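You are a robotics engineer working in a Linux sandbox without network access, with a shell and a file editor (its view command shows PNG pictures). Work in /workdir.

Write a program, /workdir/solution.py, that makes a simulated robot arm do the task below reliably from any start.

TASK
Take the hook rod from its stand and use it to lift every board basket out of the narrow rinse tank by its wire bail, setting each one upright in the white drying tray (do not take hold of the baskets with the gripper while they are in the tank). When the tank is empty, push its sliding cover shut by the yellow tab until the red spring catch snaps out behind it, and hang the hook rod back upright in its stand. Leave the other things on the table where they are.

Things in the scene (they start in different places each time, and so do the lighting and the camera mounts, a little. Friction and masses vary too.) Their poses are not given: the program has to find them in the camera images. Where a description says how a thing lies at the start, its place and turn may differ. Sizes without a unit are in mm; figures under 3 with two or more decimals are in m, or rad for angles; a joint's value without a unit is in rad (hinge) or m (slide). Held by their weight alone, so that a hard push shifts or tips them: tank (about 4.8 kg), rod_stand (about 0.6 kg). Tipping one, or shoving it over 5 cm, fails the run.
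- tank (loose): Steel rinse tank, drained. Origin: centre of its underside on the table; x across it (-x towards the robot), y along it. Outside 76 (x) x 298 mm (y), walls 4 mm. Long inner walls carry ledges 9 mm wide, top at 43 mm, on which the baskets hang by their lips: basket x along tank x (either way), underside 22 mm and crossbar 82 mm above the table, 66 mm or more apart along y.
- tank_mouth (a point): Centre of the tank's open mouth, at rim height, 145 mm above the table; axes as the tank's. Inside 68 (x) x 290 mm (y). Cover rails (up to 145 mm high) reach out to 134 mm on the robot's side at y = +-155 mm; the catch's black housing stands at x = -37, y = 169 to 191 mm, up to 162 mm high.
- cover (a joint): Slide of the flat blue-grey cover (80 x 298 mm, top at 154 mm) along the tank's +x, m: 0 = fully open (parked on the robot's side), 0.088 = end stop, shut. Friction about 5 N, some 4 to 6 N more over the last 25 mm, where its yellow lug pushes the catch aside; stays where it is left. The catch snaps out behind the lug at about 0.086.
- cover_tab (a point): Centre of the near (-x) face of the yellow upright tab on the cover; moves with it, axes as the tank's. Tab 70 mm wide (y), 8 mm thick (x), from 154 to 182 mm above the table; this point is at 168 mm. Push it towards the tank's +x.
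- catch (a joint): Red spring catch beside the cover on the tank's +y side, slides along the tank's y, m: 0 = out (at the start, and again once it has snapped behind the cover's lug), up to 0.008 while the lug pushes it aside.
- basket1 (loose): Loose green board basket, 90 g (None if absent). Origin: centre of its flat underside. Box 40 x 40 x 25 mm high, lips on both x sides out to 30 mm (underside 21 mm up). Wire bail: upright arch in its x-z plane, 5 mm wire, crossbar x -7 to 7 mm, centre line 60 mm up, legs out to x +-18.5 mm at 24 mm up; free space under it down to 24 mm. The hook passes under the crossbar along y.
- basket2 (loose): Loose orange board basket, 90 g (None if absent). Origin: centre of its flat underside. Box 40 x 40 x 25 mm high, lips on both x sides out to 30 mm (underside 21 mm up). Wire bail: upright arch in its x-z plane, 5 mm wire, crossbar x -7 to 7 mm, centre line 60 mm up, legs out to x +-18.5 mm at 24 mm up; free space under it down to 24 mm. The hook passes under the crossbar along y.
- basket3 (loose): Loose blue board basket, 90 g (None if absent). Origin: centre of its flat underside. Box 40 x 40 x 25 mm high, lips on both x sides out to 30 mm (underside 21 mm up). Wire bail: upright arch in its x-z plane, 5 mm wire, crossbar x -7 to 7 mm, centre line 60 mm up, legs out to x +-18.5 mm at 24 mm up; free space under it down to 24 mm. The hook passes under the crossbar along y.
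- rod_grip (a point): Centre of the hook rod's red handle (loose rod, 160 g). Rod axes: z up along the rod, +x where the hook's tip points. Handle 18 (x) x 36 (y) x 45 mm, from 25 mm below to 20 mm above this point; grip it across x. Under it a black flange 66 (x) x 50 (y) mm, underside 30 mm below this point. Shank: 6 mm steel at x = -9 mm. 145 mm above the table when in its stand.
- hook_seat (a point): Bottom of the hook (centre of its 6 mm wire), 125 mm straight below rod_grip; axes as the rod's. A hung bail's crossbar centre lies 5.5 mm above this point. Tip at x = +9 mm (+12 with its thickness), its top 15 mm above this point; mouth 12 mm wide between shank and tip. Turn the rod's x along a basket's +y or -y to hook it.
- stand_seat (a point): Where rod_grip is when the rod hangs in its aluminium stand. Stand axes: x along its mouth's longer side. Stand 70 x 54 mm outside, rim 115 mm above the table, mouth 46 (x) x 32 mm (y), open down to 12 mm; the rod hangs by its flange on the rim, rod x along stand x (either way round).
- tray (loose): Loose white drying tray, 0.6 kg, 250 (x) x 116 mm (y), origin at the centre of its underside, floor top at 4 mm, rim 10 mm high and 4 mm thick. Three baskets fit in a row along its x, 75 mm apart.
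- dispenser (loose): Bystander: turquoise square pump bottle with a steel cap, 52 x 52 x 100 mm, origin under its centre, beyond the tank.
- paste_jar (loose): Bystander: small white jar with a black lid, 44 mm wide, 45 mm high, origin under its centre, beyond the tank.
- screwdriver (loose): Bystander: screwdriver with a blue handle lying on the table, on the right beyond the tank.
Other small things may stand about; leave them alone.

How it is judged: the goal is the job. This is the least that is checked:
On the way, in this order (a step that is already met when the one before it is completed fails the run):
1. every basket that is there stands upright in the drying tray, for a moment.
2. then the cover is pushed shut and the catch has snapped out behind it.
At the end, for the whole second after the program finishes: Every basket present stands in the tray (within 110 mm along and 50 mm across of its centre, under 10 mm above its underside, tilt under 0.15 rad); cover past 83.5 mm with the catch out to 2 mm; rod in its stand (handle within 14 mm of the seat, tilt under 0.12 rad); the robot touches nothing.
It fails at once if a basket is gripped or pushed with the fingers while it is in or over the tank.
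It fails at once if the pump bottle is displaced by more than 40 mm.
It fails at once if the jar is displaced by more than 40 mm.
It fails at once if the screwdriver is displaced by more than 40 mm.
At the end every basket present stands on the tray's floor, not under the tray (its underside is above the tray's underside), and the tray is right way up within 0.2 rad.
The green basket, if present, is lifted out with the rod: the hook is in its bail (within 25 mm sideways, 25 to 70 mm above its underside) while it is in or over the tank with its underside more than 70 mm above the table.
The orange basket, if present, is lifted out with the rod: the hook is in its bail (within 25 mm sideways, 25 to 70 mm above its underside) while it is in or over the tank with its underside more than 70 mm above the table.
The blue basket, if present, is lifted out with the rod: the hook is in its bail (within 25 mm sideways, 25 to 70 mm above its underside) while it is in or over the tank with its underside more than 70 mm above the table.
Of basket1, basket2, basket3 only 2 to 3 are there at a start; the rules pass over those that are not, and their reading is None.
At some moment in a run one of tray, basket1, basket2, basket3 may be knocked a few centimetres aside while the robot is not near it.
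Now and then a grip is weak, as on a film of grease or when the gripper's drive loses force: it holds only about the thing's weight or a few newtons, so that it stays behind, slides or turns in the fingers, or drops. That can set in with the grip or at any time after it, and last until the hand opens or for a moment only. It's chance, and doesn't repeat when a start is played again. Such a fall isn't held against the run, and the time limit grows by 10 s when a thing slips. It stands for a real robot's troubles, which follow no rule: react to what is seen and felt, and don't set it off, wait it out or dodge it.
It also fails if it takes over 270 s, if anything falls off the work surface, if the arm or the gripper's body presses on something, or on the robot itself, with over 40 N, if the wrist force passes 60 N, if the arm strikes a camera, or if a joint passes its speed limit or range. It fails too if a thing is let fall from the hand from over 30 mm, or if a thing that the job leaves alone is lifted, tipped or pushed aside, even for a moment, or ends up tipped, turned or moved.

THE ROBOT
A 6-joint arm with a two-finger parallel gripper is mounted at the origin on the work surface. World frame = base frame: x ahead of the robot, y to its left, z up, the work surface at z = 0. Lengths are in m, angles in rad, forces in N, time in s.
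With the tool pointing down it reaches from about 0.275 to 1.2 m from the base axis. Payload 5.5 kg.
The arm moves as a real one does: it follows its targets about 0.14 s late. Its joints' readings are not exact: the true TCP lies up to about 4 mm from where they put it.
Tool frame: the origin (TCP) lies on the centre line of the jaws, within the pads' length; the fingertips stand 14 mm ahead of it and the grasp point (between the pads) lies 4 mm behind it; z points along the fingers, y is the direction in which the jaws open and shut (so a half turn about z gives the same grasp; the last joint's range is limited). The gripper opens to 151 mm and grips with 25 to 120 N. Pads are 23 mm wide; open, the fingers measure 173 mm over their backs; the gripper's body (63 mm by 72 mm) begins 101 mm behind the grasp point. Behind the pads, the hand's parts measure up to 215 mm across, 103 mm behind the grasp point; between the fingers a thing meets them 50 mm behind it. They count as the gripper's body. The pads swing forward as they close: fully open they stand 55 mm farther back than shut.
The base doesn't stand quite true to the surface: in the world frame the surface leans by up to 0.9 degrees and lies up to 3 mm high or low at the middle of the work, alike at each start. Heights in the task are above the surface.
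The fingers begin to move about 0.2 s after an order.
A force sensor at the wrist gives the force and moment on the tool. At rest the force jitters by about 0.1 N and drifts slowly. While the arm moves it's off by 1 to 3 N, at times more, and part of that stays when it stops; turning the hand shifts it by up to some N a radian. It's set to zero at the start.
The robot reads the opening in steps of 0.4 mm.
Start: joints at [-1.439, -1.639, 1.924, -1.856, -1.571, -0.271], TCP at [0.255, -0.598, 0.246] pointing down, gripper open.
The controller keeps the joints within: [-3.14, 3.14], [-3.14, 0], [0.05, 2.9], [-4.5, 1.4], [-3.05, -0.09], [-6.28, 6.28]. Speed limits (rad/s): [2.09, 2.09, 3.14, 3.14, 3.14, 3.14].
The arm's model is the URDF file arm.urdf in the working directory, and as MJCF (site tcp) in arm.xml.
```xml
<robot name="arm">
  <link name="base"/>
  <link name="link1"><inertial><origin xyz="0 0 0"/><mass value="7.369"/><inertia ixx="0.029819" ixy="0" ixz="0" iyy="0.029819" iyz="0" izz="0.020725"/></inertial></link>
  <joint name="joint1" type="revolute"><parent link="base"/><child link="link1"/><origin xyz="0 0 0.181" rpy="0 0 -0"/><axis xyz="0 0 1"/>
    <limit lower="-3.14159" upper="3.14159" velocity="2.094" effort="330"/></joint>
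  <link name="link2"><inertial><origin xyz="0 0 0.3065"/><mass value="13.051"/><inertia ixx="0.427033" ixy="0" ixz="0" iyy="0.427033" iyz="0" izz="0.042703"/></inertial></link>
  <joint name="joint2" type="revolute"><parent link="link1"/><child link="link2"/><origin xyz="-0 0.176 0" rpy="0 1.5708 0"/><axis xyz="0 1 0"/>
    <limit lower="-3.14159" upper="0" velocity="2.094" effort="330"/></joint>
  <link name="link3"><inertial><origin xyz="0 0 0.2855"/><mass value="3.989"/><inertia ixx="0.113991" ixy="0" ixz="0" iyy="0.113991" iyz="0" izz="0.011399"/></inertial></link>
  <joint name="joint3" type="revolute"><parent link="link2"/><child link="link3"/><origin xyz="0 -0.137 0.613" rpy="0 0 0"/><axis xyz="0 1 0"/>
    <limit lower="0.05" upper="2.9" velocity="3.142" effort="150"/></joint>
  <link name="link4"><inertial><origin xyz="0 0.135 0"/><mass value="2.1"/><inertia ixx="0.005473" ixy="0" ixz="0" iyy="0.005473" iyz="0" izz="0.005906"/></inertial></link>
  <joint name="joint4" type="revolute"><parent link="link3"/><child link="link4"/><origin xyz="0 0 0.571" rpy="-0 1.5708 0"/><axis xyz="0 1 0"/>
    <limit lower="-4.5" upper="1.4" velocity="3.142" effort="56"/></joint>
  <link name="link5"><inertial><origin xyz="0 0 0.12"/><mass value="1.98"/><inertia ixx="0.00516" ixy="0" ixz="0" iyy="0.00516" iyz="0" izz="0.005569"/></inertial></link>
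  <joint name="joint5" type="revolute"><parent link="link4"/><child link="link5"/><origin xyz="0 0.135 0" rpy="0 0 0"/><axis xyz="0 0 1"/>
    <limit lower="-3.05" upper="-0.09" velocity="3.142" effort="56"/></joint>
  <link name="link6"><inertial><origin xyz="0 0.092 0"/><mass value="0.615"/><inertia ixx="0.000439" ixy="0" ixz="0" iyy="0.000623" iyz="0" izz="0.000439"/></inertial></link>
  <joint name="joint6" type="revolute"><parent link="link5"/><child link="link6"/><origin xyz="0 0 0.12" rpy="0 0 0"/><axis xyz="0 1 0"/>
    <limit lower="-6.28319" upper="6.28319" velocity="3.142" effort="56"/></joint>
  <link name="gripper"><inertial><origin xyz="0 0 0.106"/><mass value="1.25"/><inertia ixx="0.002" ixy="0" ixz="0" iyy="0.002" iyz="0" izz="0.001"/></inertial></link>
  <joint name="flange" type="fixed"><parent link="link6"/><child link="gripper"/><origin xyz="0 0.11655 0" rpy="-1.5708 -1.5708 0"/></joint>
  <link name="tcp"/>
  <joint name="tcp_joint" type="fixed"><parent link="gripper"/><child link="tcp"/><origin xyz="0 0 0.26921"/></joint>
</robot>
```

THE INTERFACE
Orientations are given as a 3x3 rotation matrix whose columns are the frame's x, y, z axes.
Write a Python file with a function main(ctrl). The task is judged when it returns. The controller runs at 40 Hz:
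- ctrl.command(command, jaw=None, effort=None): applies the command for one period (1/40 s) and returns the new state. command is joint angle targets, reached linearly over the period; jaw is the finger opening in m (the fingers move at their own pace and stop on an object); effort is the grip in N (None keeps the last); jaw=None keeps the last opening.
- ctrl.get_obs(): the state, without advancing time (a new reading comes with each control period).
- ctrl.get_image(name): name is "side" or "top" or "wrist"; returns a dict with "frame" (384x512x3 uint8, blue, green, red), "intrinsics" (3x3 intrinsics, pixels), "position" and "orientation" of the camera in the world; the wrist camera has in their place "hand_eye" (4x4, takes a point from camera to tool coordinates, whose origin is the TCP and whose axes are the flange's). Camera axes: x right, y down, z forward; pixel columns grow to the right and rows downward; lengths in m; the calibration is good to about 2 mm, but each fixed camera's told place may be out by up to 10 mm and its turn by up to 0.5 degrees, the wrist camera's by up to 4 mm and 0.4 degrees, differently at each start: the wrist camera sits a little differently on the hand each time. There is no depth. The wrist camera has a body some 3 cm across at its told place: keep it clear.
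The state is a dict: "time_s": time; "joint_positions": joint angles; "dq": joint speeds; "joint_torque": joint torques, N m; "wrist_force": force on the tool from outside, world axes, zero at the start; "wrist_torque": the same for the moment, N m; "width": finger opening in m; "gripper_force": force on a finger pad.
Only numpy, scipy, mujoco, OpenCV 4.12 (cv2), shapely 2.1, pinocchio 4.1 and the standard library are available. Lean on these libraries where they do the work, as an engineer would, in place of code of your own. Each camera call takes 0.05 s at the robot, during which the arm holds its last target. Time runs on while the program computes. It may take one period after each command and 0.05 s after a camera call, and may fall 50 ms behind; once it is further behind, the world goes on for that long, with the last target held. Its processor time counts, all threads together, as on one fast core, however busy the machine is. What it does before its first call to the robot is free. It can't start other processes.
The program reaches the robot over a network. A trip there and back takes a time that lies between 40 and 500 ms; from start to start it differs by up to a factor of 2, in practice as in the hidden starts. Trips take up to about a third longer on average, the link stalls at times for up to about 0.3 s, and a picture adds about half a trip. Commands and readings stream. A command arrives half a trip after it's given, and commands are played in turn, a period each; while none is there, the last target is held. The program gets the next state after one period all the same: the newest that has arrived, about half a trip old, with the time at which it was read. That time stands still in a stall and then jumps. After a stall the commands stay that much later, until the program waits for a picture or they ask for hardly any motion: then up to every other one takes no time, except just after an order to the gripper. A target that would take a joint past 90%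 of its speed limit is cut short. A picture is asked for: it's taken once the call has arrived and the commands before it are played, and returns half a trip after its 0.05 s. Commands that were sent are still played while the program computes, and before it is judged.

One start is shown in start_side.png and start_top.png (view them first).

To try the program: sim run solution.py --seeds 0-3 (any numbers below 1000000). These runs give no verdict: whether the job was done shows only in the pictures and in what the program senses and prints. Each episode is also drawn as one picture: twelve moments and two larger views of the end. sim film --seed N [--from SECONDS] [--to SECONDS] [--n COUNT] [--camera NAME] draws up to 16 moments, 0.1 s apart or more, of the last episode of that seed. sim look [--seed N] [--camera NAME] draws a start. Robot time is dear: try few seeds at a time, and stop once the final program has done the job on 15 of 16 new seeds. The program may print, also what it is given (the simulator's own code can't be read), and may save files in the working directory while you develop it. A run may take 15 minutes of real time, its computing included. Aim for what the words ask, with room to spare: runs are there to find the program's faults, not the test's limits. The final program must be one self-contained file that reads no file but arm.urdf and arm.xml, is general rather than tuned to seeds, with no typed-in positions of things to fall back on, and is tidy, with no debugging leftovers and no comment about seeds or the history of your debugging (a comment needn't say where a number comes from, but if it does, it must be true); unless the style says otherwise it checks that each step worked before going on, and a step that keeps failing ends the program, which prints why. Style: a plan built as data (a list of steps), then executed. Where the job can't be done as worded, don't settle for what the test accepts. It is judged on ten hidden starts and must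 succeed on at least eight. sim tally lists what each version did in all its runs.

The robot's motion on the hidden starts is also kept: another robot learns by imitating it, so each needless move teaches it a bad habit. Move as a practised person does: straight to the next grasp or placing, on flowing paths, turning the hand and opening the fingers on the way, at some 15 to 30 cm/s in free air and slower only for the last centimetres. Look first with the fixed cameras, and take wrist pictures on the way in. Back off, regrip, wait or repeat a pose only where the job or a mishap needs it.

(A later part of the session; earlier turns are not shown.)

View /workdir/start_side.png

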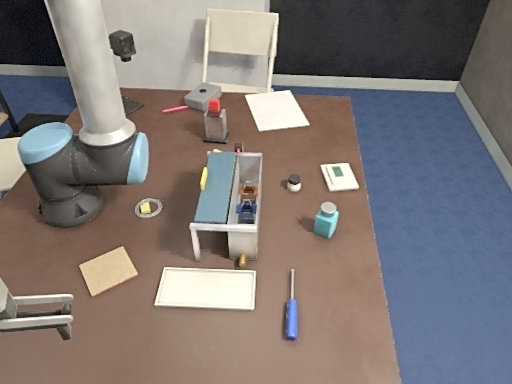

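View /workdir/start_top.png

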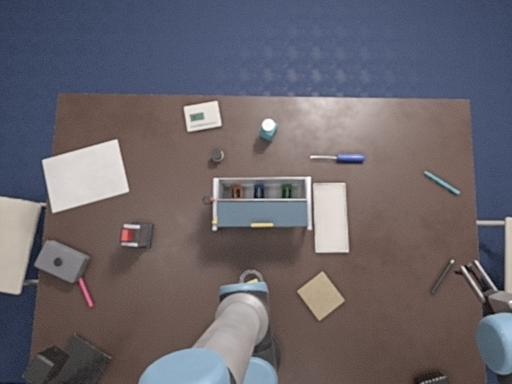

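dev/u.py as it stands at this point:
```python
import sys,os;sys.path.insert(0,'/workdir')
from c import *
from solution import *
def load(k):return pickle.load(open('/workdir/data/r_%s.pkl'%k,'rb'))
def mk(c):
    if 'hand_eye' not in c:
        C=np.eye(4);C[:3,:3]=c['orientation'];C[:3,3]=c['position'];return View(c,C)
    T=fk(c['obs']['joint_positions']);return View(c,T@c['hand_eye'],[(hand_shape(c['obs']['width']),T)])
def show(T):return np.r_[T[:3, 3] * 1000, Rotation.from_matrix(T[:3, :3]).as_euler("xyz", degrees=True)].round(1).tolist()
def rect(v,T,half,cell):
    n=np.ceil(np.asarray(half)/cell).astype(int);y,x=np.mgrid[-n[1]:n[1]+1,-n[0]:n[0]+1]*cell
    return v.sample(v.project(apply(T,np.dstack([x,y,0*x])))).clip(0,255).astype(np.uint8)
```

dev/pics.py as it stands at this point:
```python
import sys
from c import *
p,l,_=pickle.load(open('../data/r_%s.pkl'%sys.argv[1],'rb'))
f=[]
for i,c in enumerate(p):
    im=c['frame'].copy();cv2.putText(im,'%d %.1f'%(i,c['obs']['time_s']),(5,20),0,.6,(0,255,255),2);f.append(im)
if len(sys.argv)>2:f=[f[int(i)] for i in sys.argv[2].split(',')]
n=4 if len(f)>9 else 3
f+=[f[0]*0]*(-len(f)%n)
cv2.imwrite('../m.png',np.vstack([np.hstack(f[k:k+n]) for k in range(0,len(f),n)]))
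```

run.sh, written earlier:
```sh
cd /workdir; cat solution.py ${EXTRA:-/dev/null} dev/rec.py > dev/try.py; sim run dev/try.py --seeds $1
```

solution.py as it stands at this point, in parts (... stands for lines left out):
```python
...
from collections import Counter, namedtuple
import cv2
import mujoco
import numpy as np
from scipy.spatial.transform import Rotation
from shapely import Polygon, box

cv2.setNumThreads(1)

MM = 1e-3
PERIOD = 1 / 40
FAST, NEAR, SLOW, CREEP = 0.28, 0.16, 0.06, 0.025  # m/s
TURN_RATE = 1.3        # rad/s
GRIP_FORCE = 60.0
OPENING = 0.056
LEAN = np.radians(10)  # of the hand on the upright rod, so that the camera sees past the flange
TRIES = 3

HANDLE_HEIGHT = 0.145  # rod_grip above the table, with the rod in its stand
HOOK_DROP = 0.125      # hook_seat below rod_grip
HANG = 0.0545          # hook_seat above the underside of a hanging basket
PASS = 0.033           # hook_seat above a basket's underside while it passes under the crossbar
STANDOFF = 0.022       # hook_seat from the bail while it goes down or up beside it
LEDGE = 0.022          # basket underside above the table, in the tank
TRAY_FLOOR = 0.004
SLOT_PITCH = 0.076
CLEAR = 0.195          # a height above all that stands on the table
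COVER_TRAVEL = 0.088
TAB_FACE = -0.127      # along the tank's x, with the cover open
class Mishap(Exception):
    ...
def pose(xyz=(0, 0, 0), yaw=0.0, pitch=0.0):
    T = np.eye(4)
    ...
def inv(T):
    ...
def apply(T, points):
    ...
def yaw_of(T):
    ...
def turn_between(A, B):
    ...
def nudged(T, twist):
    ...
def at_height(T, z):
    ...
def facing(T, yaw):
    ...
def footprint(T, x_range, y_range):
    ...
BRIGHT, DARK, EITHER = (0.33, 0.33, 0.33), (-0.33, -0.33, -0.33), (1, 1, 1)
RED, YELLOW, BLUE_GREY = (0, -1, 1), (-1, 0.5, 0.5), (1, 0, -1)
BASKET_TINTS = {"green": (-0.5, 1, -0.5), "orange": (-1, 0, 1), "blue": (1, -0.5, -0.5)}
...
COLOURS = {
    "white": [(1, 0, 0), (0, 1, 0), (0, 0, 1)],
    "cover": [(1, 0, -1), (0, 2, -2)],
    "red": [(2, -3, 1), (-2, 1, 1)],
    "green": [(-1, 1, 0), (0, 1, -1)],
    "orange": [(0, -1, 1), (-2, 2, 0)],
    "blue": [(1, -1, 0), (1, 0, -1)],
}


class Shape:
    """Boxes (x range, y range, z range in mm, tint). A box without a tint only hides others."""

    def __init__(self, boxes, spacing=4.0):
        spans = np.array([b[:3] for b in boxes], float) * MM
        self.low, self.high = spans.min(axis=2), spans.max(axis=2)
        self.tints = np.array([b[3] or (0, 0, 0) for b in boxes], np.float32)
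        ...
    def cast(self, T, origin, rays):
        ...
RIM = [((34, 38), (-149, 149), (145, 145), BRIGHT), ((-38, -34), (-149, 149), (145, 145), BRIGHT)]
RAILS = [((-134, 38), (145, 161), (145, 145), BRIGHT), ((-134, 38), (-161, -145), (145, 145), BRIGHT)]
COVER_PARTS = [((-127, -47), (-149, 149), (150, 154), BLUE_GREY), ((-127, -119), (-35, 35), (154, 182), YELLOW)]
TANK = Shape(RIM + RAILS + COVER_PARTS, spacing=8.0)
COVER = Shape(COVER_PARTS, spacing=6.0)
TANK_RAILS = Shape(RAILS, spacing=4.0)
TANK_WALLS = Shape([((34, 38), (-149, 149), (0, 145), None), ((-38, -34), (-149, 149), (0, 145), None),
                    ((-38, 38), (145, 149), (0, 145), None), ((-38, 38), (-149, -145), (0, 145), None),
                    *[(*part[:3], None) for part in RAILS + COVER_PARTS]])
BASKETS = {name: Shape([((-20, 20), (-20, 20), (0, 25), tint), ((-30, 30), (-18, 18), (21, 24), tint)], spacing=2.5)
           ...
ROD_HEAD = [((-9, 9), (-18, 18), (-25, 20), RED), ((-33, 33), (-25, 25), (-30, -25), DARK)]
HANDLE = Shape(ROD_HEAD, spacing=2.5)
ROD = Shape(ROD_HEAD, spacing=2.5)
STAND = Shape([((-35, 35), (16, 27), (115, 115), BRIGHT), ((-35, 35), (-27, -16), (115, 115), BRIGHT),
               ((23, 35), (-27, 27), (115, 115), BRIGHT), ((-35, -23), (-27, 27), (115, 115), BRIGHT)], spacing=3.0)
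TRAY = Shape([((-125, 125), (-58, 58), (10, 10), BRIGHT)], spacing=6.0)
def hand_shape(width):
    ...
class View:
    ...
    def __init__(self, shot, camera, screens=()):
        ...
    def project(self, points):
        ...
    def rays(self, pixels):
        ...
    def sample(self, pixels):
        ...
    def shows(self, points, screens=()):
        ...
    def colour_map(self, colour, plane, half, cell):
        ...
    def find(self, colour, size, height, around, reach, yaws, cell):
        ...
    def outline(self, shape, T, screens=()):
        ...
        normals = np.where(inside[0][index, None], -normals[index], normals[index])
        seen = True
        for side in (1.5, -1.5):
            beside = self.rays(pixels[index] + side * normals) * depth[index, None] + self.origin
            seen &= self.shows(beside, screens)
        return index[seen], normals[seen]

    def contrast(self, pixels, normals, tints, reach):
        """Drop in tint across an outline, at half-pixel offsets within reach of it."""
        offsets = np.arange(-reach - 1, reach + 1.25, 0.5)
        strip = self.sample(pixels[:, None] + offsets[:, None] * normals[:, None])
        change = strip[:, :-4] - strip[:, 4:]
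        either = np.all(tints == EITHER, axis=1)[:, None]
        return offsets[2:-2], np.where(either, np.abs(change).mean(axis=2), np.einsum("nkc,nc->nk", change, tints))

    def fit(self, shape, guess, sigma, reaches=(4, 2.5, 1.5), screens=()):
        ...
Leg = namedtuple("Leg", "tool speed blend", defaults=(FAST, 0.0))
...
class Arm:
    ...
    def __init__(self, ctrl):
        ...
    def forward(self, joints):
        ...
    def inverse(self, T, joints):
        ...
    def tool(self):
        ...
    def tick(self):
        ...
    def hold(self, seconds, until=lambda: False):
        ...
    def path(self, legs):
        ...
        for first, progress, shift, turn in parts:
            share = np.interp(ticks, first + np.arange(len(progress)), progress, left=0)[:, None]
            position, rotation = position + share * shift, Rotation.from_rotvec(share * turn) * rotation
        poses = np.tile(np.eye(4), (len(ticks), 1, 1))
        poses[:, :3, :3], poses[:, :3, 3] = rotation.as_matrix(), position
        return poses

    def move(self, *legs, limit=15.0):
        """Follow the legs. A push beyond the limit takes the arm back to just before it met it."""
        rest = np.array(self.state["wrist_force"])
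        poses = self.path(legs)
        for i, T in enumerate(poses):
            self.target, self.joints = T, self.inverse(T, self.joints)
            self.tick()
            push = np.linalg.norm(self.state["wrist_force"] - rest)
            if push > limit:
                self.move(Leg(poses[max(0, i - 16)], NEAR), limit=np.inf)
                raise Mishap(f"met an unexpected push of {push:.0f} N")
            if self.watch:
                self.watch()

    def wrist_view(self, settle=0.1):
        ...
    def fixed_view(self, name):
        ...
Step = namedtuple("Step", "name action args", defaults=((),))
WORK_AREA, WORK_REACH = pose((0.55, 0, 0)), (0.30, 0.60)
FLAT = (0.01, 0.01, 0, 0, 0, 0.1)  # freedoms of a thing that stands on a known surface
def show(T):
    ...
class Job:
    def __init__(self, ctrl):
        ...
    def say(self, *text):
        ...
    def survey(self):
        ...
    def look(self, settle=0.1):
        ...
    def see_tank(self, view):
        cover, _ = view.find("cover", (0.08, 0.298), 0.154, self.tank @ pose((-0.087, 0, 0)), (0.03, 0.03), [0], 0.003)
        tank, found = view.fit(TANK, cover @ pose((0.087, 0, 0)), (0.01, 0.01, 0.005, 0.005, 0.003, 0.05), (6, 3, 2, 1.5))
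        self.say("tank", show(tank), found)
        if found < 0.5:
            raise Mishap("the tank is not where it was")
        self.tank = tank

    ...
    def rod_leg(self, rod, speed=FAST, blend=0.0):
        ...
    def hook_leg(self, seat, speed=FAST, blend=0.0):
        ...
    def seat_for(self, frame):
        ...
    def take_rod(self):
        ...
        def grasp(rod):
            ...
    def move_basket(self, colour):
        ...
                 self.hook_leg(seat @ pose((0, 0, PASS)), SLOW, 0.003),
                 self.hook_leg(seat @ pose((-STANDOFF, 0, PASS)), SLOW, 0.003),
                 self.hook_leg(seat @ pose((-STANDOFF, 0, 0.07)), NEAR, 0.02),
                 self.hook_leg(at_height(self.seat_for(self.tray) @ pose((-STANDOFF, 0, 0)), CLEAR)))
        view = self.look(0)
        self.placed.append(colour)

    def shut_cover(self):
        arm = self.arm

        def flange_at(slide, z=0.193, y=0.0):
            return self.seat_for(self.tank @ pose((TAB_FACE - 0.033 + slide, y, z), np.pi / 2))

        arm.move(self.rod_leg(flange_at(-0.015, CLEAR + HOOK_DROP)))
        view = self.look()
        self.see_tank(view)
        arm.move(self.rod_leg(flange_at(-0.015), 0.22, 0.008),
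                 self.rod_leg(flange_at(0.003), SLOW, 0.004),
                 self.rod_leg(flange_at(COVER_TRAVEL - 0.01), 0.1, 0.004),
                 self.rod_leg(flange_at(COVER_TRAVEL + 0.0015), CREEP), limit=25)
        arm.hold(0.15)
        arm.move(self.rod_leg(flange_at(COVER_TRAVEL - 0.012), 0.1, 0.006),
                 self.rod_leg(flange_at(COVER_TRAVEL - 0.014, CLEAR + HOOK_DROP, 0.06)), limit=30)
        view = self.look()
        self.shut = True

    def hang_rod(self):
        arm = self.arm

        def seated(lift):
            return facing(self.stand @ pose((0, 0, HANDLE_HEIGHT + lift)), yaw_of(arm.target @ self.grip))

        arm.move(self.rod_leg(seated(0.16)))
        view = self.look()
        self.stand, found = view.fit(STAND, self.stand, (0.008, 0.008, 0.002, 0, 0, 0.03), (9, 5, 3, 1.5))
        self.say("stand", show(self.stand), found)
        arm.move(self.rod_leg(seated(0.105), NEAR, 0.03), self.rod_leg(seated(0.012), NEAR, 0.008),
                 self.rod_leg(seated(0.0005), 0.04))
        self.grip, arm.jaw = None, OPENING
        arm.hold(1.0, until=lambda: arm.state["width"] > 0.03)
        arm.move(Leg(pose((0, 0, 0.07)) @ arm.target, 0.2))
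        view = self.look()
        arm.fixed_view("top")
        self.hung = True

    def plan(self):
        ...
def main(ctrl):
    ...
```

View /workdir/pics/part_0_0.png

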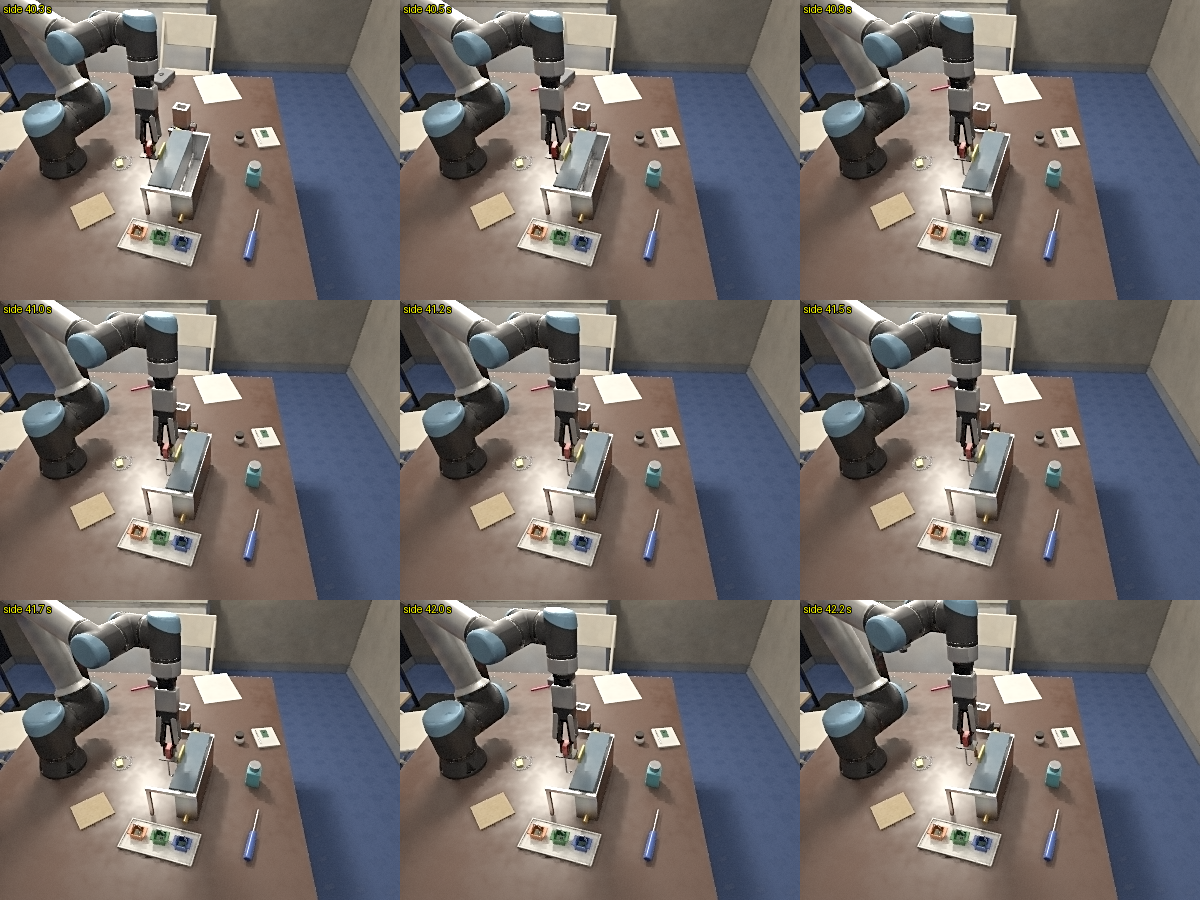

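```bash
cd /workdir; python -c "
import cv2,numpy as np
a=cv2.imread('pics/part_0_0.png')
f=[a[300*(k//3)+120:300*(k//3)+240,400*(k%3)+130:400*(k%3)+225] for k in (1,2,3,4,5,8)]
f=[cv2.resize(x,None,fx=6,fy=6,interpolation=cv2.INTER_CUBIC) for x in f]
for x in f:
  for y in range(0,720,60):cv2.line(x,(0,y),(570,y),(0,255,0))
  for y in range(0,720,60):cv2.line(x,(y,0),(y,720),(0,255,0))
cv2.imwrite('m.png',np.vstack([np.hstack(f[:3]),np.hstack(f[3:])]))"
```

View /workdir/m.png

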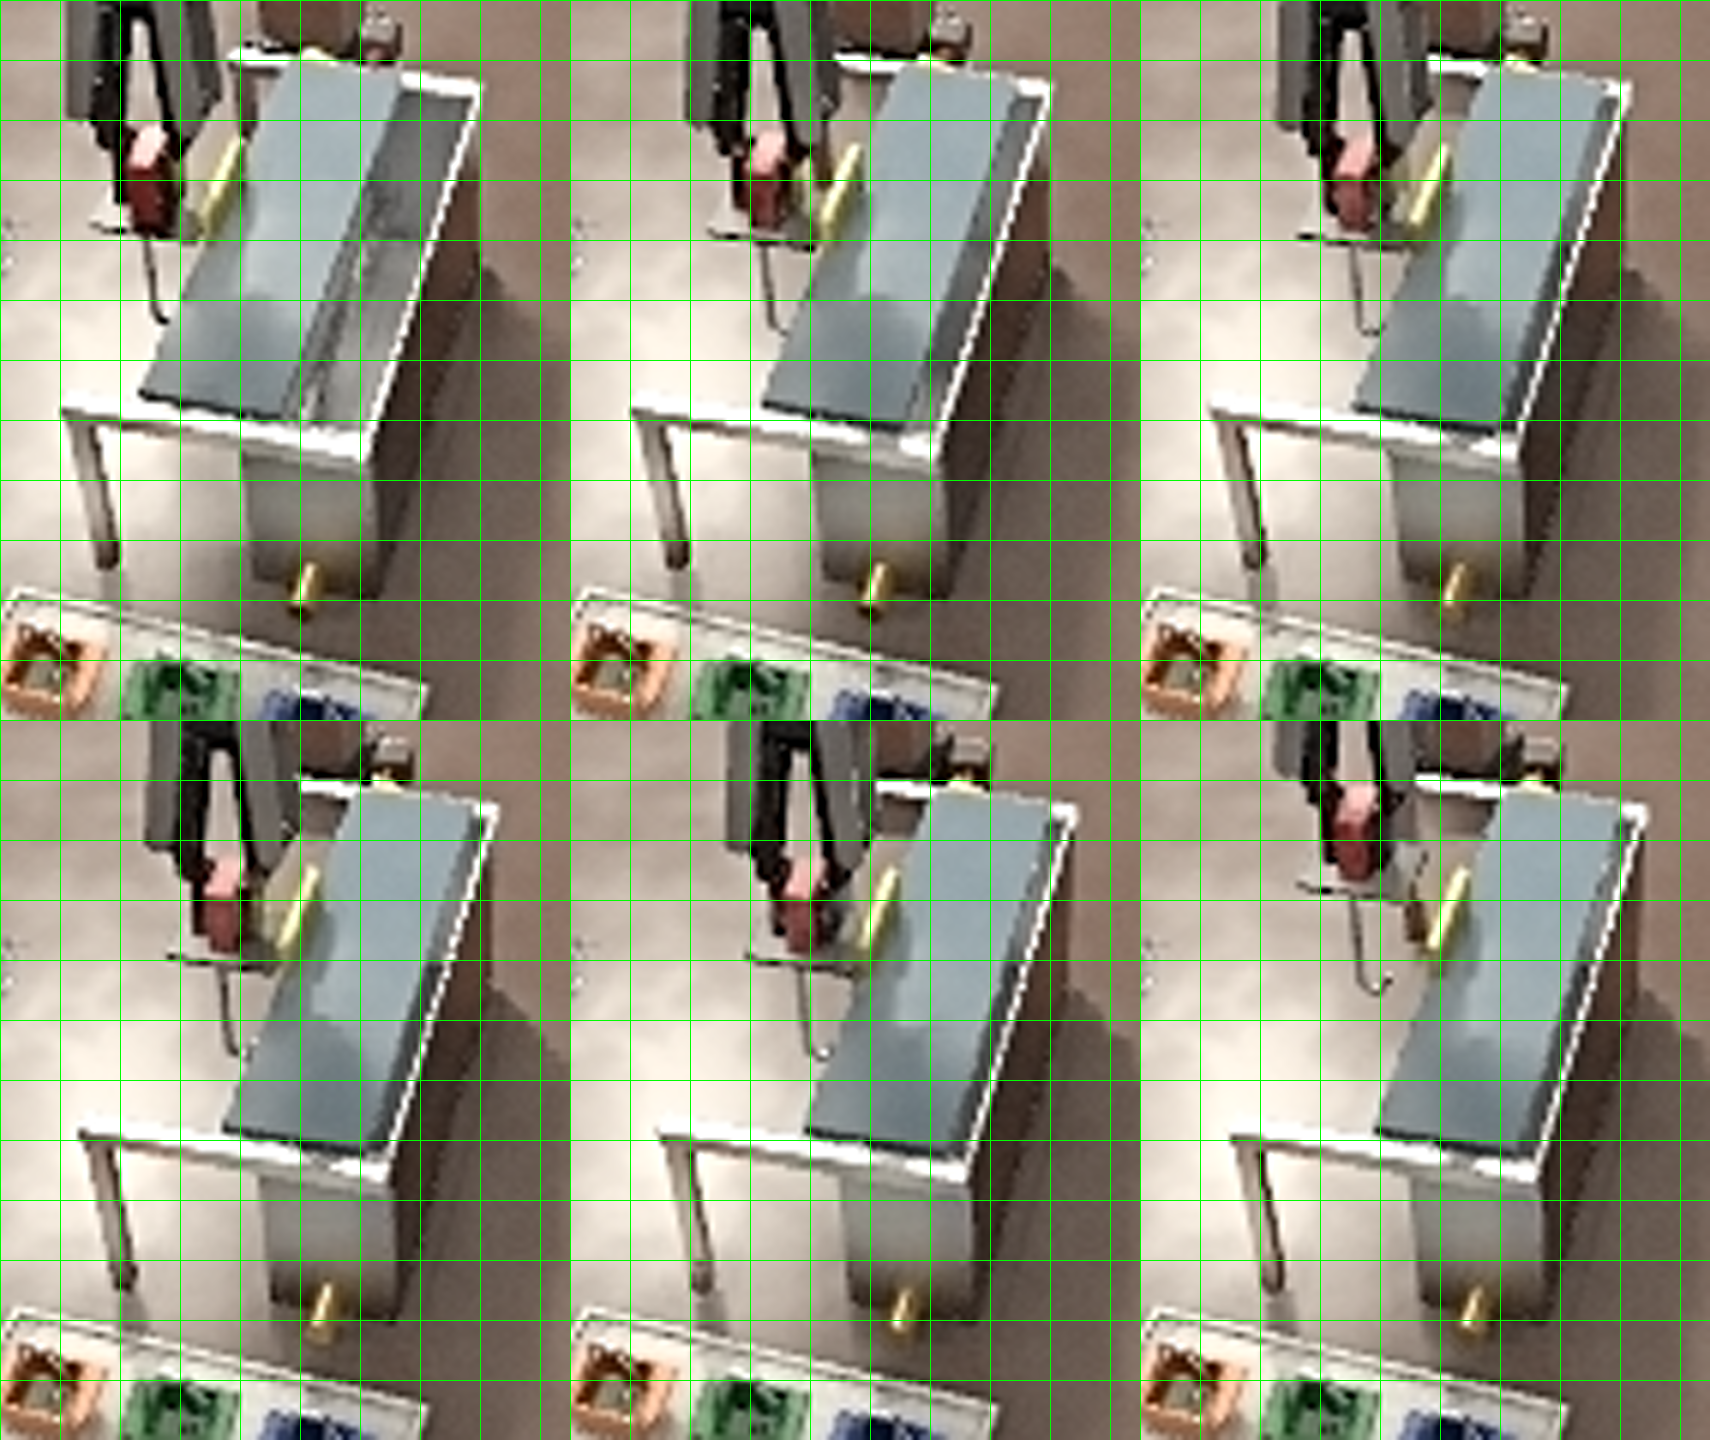

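```bash
cd /workdir/dev; python -c "
from u import *
p,l,_=load(417085);q,_=pickle.load(open('../data/p1.pkl','rb'));P={c['name']:c for c in q}
g=lambda im:(255*(im/255.)**.7).astype(np.uint8)
a=cv2.resize(g(p[13]['frame'][100:230,220:370]),None,fx=6,fy=6,interpolation=cv2.INTER_CUBIC)
b=cv2.resize(g(P['tab1']['frame'][0:65,100:400]),None,fx=3,fy=3,interpolation=cv2.INTER_CUBIC)
c=cv2.resize(g(P['tab0']['frame'][20:85,100:400]),None,fx=3,fy=3,interpolation=cv2.INTER_CUBIC)
cv2.imwrite('../m.png',np.vstack([a,b,c]))"
```

View /workdir/m.png

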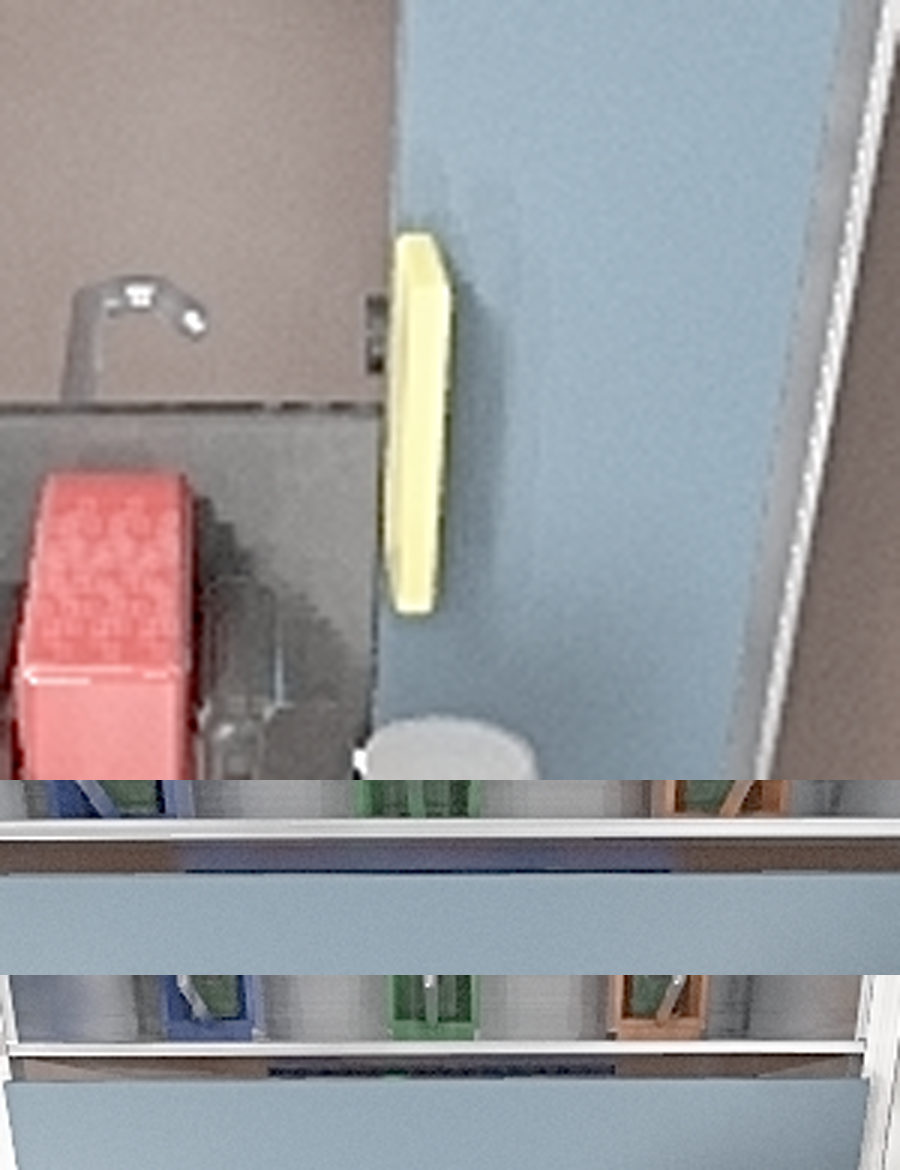

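```bash
cd /workdir; python - <<'E'
s=open('solution.py').read()
s=s.replace('''    def contrast(self, pixels''','''    def search(self, shape, guess, twists, screens=(), gap=1.5, most=120):
        """Of the guess nudged by each twist, the pose whose outline stands out best."""
        index, normals = self.outline(shape, guess, screens)
        if len(index) < 8:
            return guess
        index, normals = index[::1 + len(index) // most], normals[::1 + len(index) // most]
        turns = Rotation.from_rotvec(twists[:, 3:]).as_matrix()
        pixels = self.project(apply(guess, shape.points[index] @ turns.transpose(0, 2, 1) + twists[:, None, :3]))
        change = self.sample(pixels - gap * normals) - self.sample(pixels + gap * normals)
        drop = tinted(change.transpose(1, 0, 2), shape.tints[shape.owners[index]])
        return nudged(guess, twists[np.argmax(np.tanh(drop / 30).sum(axis=0))])

    def contrast(self, pixels''')
s=s.replace('''        change = strip[:, :-4] - strip[:, 4:]
        either = np.all(tints == EITHER, axis=1)[:, None]
        return offsets[2:-2], np.where(either, np.abs(change).mean(axis=2), np.einsum("nkc,nc->nk", change, tints))
''','''        return offsets[2:-2], tinted(strip[:, :-4] - strip[:, 4:], tints)
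''')
s=s.replace('''class Shape:''','''def tinted(change, tints):
    """Colour changes (point, sample, channel) measured along each point's tint."""
    drop = (change @ tints[:, :, None])[..., 0]
    either = np.all(tints == EITHER, axis=1)
    drop[either] = np.abs(change[either]).mean(axis=2)
    return drop


def twists(**spans):
    """All combinations of the named freedoms, each given as (first, last, step)."""
    axes = [np.arange(spans[k][0], spans[k][1] + 1e-9, spans[k][2]) if k in spans else [0.0]
            for k in ("x", "y", "z", "roll", "pitch", "yaw")]
    return np.stack(np.meshgrid(*axes), axis=-1).reshape(-1, 6)


class Shape:''')
s=s.replace('''        cover, _ = view.find("cover", (0.08, 0.298), 0.154, self.tank @ pose((-0.087, 0, 0)), (0.03, 0.03), [0], 0.003)
        tank, found = view.fit(TANK, cover @ pose((0.087, 0, 0)), (0.01, 0.01, 0.005, 0.005, 0.003, 0.05), (6, 3, 2, 1.5))
''','''        tank = view.search(TANK, self.tank, twists(x=(-0.024, 0.024, 0.002), y=(-0.024, 0.024, 0.003)))
        tank, found = view.fit(TANK, tank, (0.005, 0.005, 0.004, 0.005, 0.003, 0.03), (4, 3, 2, 1.5))
''')
s=s.replace('''    def move(self, *legs, limit=15.0):''','''    def move(self, *legs, limit=15.0, adjust=lambda T: T):''')
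s=s.replace('''            self.target, self.joints = T, self.inverse(T, self.joints)
''','''            self.target = adjust(T)
            self.joints = self.inverse(self.target, self.joints)
''')
s=s.replace("GRIP_FORCE = 60.0","GRIP_FORCE = 90.0")
a=s.index("    def shut_cover");b=s.index("    def hang_rod")
s=s[:a]+'''    def shut_cover(self):
        """Push the tab with the shank while the flange bears down on it, so that the tank stays put."""
        arm = self.arm
        heading = self.seat_for(pose(yaw=np.pi / 2))
        tip_ahead = heading[0, 0]
        tilt = np.arctan2(0.023 + 0.009 * tip_ahead, 0.08)  # keeps the hook off the tank's wall
        from_notch = pose(pitch=tilt) @ pose((0.009 * tip_ahead - 0.003, 0, 0.030 + 0.008 * np.sin(tilt))) @ heading

        def notch_leg(slide, lift, speed=FAST, blend=0.0, y=0.015):
            return self.rod_leg(self.tank @ pose((TAB_FACE + slide, y, 0.182 + lift)) @ from_notch, speed, blend)

        arm.move(notch_leg(-0.016, 0.11))
        view = self.look()
        self.see_tank(view)
        rest = arm.state["wrist_force"][2]
        start = notch_leg(0.025, 0).tool

        def bear_down(T):
            if (T[:3, 3] - start[:3, 3]) @ self.tank[:3, 0] < 0:
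                return T
            now = arm.target[2, 3]
            return at_height(T, np.clip(arm.tool[2, 3] - 0.0025, now - 0.0005, now + 0.0005))

        arm.move(notch_leg(-0.016, 0.003, 0.22, 0.012), notch_leg(0.04, 0.003, SLOW, 0.004),
                 notch_leg(COVER_TRAVEL + 0.002, 0.003, 0.035), limit=45, adjust=bear_down)
        arm.hold(0.15)
        arm.move(notch_leg(COVER_TRAVEL - 0.014, 0.012, 0.08, 0.006),
                 notch_leg(COVER_TRAVEL - 0.02, 0.12, y=0.075), limit=50)
        view = self.look()
        self.shut = True

'''+s[b:]
open('solution.py','w').write(s)
E
cat > dev/x1.py <<'E'


def main(ctrl):
    job=Job(ctrl);job.survey();job.take_rod();arm=job.arm
    T=job.tank@pose((-.2,0,.30),pitch=-.75)@np.diag([1.,-1,-1,1])
    arm.move(Leg(T));arm.wrist_view()
    job.shut_cover()
E
EXTRA=dev/x1.py bash dev/run.sh 0; cd dev; cat > push.py <<'E'
import sys
from u import *
p,l,_=load(sys.argv[1]);a,b=int(sys.argv[2]),int(sys.argv[3])
R=fk(l[p[a]['tick']][0]);u=R[:3,1].copy();u[2]=0;u/=np.linalg.norm(u);u*=np.sign(u[0]);o0=R[:3,3]
for q,j,o in l[p[a]['tick']+30:p[b]['tick']-25:3]:
  T=fk(o['joint_positions']);C=fk(q);print(round(o['time_s'],2),'x',round((C[:3,3]-o0)@u*1000-16,1),round((T[:3,3]-o0)@u*1000-16,1),'z',round(C[2,3]*1000,1),round(T[2,3]*1000,1),'F',round(o['wrist_force']@u,1),o['wrist_force'][2].round(1),round(o['width'],4))
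E
python push.py 417085 4 5; python pics.py 417085 3,4,5
```

View /workdir/m.png

```text
seed 0: ran (7.32 s)
  peaks (forces smoothed over 0.04 s; joint_speed as a share of its limit): {'wrist_N': 11.01, 'joint_speed': 0.33}
  printed:
       0.0 s  tank [559.5, -96.3, 0.0, -0.0, -0.0, -8.6] 28.77609634399414 0.877030162412993
       0.0 s  tray [469.5, -341.6, 0.0, -0.0, -0.0, -11.4] 83.84269714355469 0.9666666666666667
       0.0 s  rod [477.2, 287.1, 145.0, 0.0, 0.0, 75.7] 55.02573013305664 0.9060150375939849
       0.0 s  green [2.0, 4.0, 22.0, -0.0, 0.0, -0.0] 10.129110336303711
       0.0 s  orange [2.0, -96.0, 22.0, -0.0, 0.0, -0.0] 19.48847770690918
       0.0 s  blue [2.0, 104.0, 22.0, -0.0, 0.0, -0.0] 7.977184295654297
       4.1 s  rod [469.9, 286.2, 146.9, 0.0, 0.0, 75.8] 72.9134521484375 0.9265536723163842
    Traceback (most recent call last):
      File "/workdir/dev/try.py", line 657, in main
        try: _main(r)
             ~~~~~^^^
      File "/workdir/dev/try.py", line 639, in main
        job=Job(ctrl);job.survey();job.take_rod();arm=job.arm
                                   ~~~~~~~~~~~~^^
      File "/workdir/dev/try.py", line 519, in take_rod
        arm.move(Leg(pose((0, 0, CLEAR + HOOK_DROP - HANDLE_HEIGHT)) @ arm.target, 0.22))
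        ~~~~~~~~^^^^^^^^^^^^^^^^^^^^^^^^^^^^^^^^^^^^^^^^^^^^^^^^^^^^^^^^^^^^^^^^^^^^^^^^^
      File "/workdir/dev/try.py", line 407, in move
        raise Mishap(f"met an unexpected push of {push:.0f} N")
    program.Mishap: met an unexpected push of 16 N
    
    saved 417085
seed 0 drawn, picture: /workdir/pics/film_5_0.png
1 run
Traceback (most recent call last):
  File "/workdir/dev/push.py", line 4, in <module>
    R=fk(l[p[a]['tick']][0]);u=R[:3,1].copy();u[2]=0;u/=np.linalg.norm(u);u*=np.sign(u[0]);o0=R[:3,3]
           ~^^^
IndexError: list index out of range
Traceback (most recent call last):
  File "/workdir/dev/pics.py", line 7, in <module>
    if len(sys.argv)>2:f=[f[int(i)] for i in sys.argv[2].split(',')]
                          ~^^^^^^^^
IndexError: list index out of range
```

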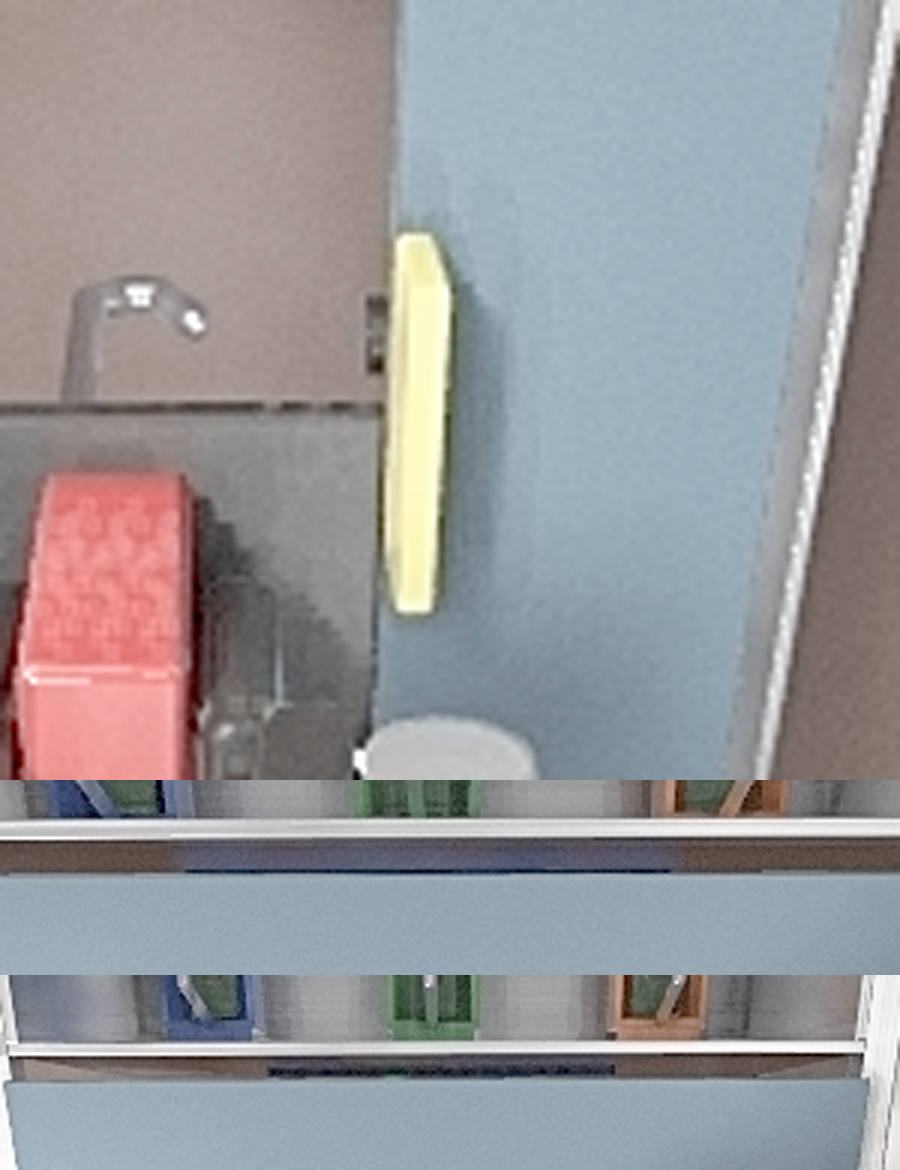

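```bash
cd /workdir; python - <<'E'
s=open('solution.py').read()
s=s.replace('''        rest = np.array(self.state["wrist_force"])
''','').replace('''self.state["wrist_force"] - rest)''','''self.state["wrist_force"])''').replace("limit=15.0","limit=22.0")
open('solution.py','w').write(s)
E
EXTRA=dev/x1.py bash dev/run.sh 0 | tail -12; cd dev; python push.py 417085 4 5; python pics.py 417085 3,4,5
```

View /workdir/m.png

```text
        try: _main(r)
             ~~~~~^^^
      File "/workdir/dev/try.py", line 640, in main
        arm.move(Leg(T));arm.wrist_view()
        ~~~~~~~~^^^^^^^^
      File "/workdir/dev/try.py", line 406, in move
        raise Mishap(f"met an unexpected push of {push:.0f} N")
    program.Mishap: met an unexpected push of 24 N
    
    saved 417085
seed 0 drawn, picture: /workdir/pics/film_6_0.png
1 run
Traceback (most recent call last):
  File "/workdir/dev/push.py", line 4, in <module>
    R=fk(l[p[a]['tick']][0]);u=R[:3,1].copy();u[2]=0;u/=np.linalg.norm(u);u*=np.sign(u[0]);o0=R[:3,3]
           ~^^^
IndexError: list index out of range
Traceback (most recent call last):
  File "/workdir/dev/pics.py", line 7, in <module>
    if len(sys.argv)>2:f=[f[int(i)] for i in sys.argv[2].split(',')]
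                          ~^^^^^^^^
IndexError: list index out of range
```

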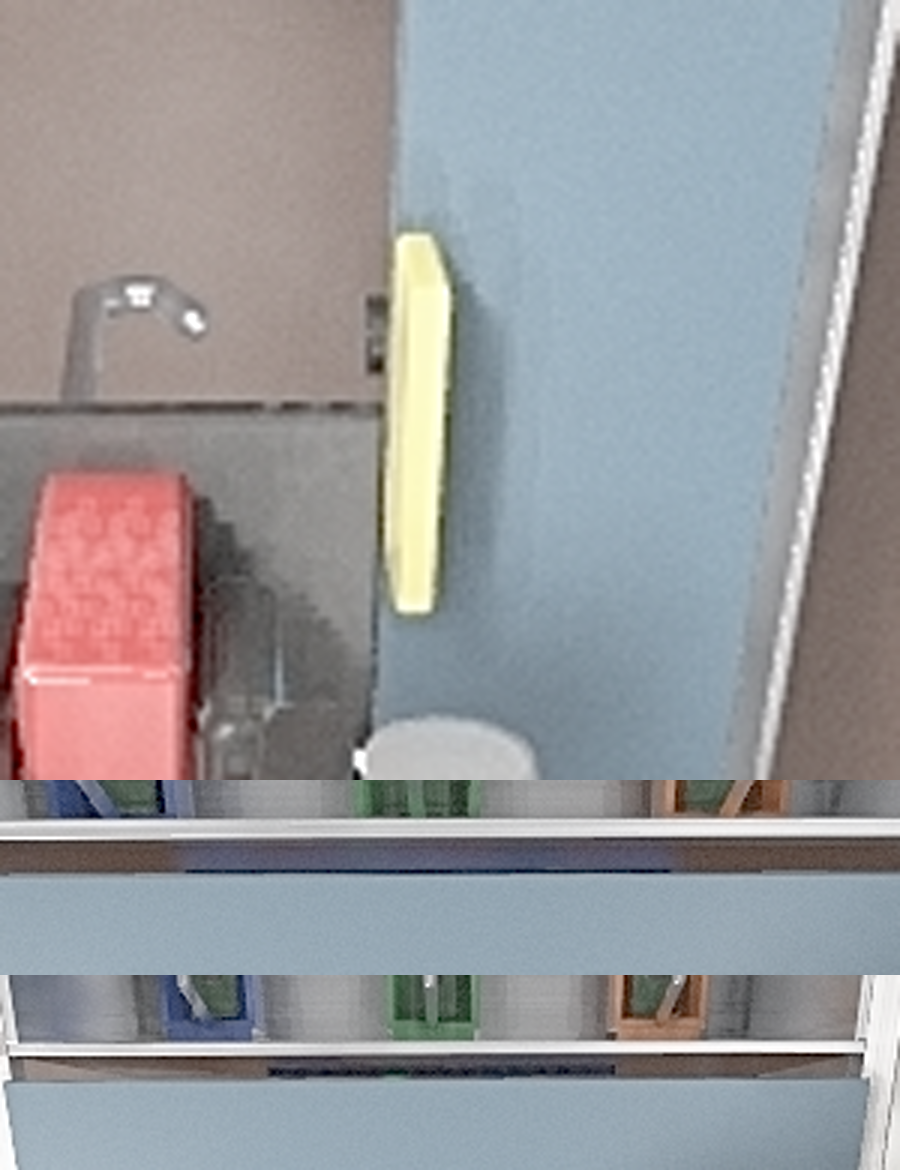

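```bash
cd /workdir/dev; python -c "
from u import *
p,l,_=load(417085)
F=np.array([np.linalg.norm(o['wrist_force']) for q,j,o in l]);k=np.argmax(F>15)
for i in range(k-3,k+12,2):o=l[i][2];print(o['time_s'],o['joint_positions'],show(fk(o['joint_positions'])),o['wrist_force'])
"; cd ..; cat > dev/x1.py <<'E'


def main(ctrl):
    job=Job(ctrl);job.survey();job.take_rod();arm=job.arm
    job.shut_cover()
    arm.move(job.rod_leg(job.seat_for(job.tank@pose((-.2,0,.32),np.pi/2))));arm.wrist_view()
E
EXTRA=dev/x1.py bash dev/run.sh 0 | tail -12; cd dev; python push.py 417085 3 4; python pics.py 417085 3,4,5
```

View /workdir/m.png

```text
5.4417 [ 0.1725 -1.6703  2.1139 -1.8546 -1.5     0.415 ] [469.9, 286.2, 146.9, 180.0, 10.0, -14.2] [-0.9478  0.0366  0.3287]
5.5 [ 0.1725 -1.6703  2.1139 -1.8546 -1.5     0.415 ] [469.9, 286.2, 146.9, 180.0, 10.0, -14.2] [-1.9664 -3.9949  8.5762]
5.55 [ 0.1725 -1.6706  2.1131 -1.8547 -1.5     0.415 ] [470.4, 286.3, 147.5, -180.0, 9.9, -14.2] [-0.2349 -0.7485  7.9214]
5.6 [ 0.1725 -1.6706  2.1132 -1.8547 -1.5     0.415 ] [470.4, 286.3, 147.5, -180.0, 10.0, -14.2] [-1.1743 -1.1777  7.7623]
5.65 [ 0.1725 -1.6706  2.1132 -1.8547 -1.5     0.415 ] [470.4, 286.3, 147.5, -180.0, 10.0, -14.2] [-1.1082 -0.731   7.9816]
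5.7 [ 0.1725 -1.6706  2.1131 -1.8546 -1.5     0.415 ] [470.4, 286.3, 147.5, -180.0, 10.0, -14.2] [ 0.3763 -0.059   3.7706]
5.75 [ 0.1725 -1.6708  2.1129 -1.8535 -1.5     0.415 ] [470.1, 286.2, 147.7, 180.0, 10.0, -14.2] [-0.5185 -0.2028 -2.1883]
5.7917 [ 0.1725 -1.6715  2.1121 -1.8513 -1.5     0.415 ] [469.8, 286.2, 148.4, 180.0, 10.0, -14.2] [-0.601  -0.4741 -2.216 ]
       0.0 s  orange [2.0, -96.0, 22.0, -0.0, 0.0, -0.0] 19.48847770690918
       0.0 s  blue [2.0, 104.0, 22.0, -0.0, 0.0, -0.0] 7.977184295654297
       4.1 s  rod [469.9, 286.2, 146.9, 0.0, 0.0, 75.8] 72.9134521484375 0.9265536723163842
       7.0 s  grip [-2.9, -0.4, 0.1, -0.0, -0.0, 0.3] 0.945054945054945
       7.0 s  stand [470.3, 285.2, 4.4, 0.0, -0.0, 164.4] 0.95625
       7.0 s  shank [np.float64(3.8996840478742825), np.float64(21.898322628526127)]
       9.0 s  in hand [-0.1, 0.9, 2.1, 0.1, 0.0, 0.0] 0.9340659340659341
       9.0 s  tank [559.0, -98.4, 1.6, 0.1, 0.1, -8.0] 0.8701754385964913
      13.9 s  in hand [-0.1, 0.7, 1.8, 0.1, 0.0, -0.0] 0.9120879120879121
    saved 417085
seed 0 drawn, picture: /workdir/pics/film_7_0.png
1 run
9.81 x -14.2 -15.9 z 218.1 251.6 F -0.5 -1.8 0.0152
9.88 x -10.1 -16.1 z 216.2 238.5 F -0.7 -2.5 0.0152
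9.96 x -5.5 -16.1 z 216.1 228.3 F -1.3 -2.8 0.0152
10.03 x -1.0 -14.7 z 216.1 221.5 F -1.1 -3.1 0.0152
10.11 x 3.6 -11.7 z 216.1 217.9 F -0.8 -2.0 0.0152
10.18 x 8.1 -8.0 z 216.1 216.7 F -0.6 -1.6 0.0152
10.26 x 12.6 -3.1 z 216.1 216.2 F -1.1 -1.6 0.0152
10.33 x 17.2 1.5 z 216.1 216.1 F -0.2 -1.6 0.0152
10.41 x 21.7 5.6 z 216.1 216.0 F -6.2 1.8 0.0152
10.48 x 26.3 10.0 z 215.6 216.0 F -5.1 1.5 0.0152
10.56 x 30.8 14.6 z 214.1 215.9 F -5.4 1.3 0.0152
10.63 x 35.3 19.1 z 213.4 215.9 F -5.0 1.2 0.0152
10.71 x 39.2 23.7 z 213.3 215.5 F -5.3 2.9 0.0152
10.78 x 41.7 28.3 z 212.4 214.5 F -5.8 2.3 0.0152
10.86 x 44.3 32.7 z 211.5 213.8 F -5.3 2.1 0.0152
10.93 x 46.9 36.6 z 210.9 213.3 F -4.7 1.9 0.0152
11.01 x 49.5 39.8 z 210.3 212.6 F -5.0 2.1 0.0152
11.08 x 52.2 42.5 z 209.5 211.8 F -5.2 1.6 0.0152
11.16 x 54.8 45.2 z 208.8 211.1 F -5.7 2.0 0.0152
11.23 x 57.4 47.8 z 208.2 210.5 F -5.4 4.9 0.0152
11.31 x 60.1 50.7 z 207.8 210.1 F -5.3 12.0 0.0152
11.38 x 62.7 53.6 z 207.4 209.8 F -5.2 18.7 0.0152
11.46 x 65.3 56.5 z 207.1 209.6 F -4.4 24.6 0.0152
11.53 x 68.0 59.4 z 206.9 209.4 F -4.9 29.5 0.0152
11.61 x 70.6 62.1 z 206.8 209.2 F -7.8 32.8 0.0152
11.68 x 73.2 64.6 z 206.6 209.1 F -8.0 36.6 0.0152
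11.76 x 75.8 67.3 z 206.5 209.0 F -8.8 37.9 0.0152
11.83 x 78.5 69.9 z 206.4 208.9 F -9.7 39.3 0.0152
11.91 x 81.1 72.5 z 206.3 208.8 F -8.1 41.0 0.0152
11.98 x 83.7 75.2 z 206.3 208.8 F -8.5 41.6 0.0152
12.06 x 86.4 78.1 z 206.2 208.7 F -6.5 40.2 0.0152
12.13 x 88.8 80.9 z 206.2 208.7 F -4.7 39.9 0.0152
12.21 x 89.8 83.8 z 206.2 208.7 F -4.5 38.4 0.0152
12.28 x 89.9 86.3 z 206.2 208.6 F -4.7 39.4 0.0152
12.36 x 89.9 88.6 z 206.2 208.6 F -3.9 38.9 0.0152
12.43 x 89.6 89.3 z 206.5 208.5 F -15.0 44.5 0.0152
12.51 x 87.6 89.5 z 208.9 208.4 F -16.3 45.2 0.0152
12.58 x 83.9 89.5 z 213.3 208.5 F -14.1 39.7 0.0152
12.66 x 79.9 88.7 z 218.0 209.2 F -2.2 14.2 0.0152
12.73 x 76.2 86.4 z 222.4 211.0 F -0.3 -1.9 0.0152
12.81 x 74.1 82.6 z 226.4 214.5 F -0.3 -1.6 0.0152
12.88 x 73.5 79.0 z 231.2 218.9 F -0.9 -1.1 0.0152
12.96 x 73.0 76.1 z 238.7 223.1 F -0.6 -0.9 0.0152
13.03 x 72.4 74.4 z 249.2 227.5 F -0.5 -1.7 0.0152
13.11 x 71.5 73.4 z 262.7 233.5 F -0.5 -2.4 0.0152
```

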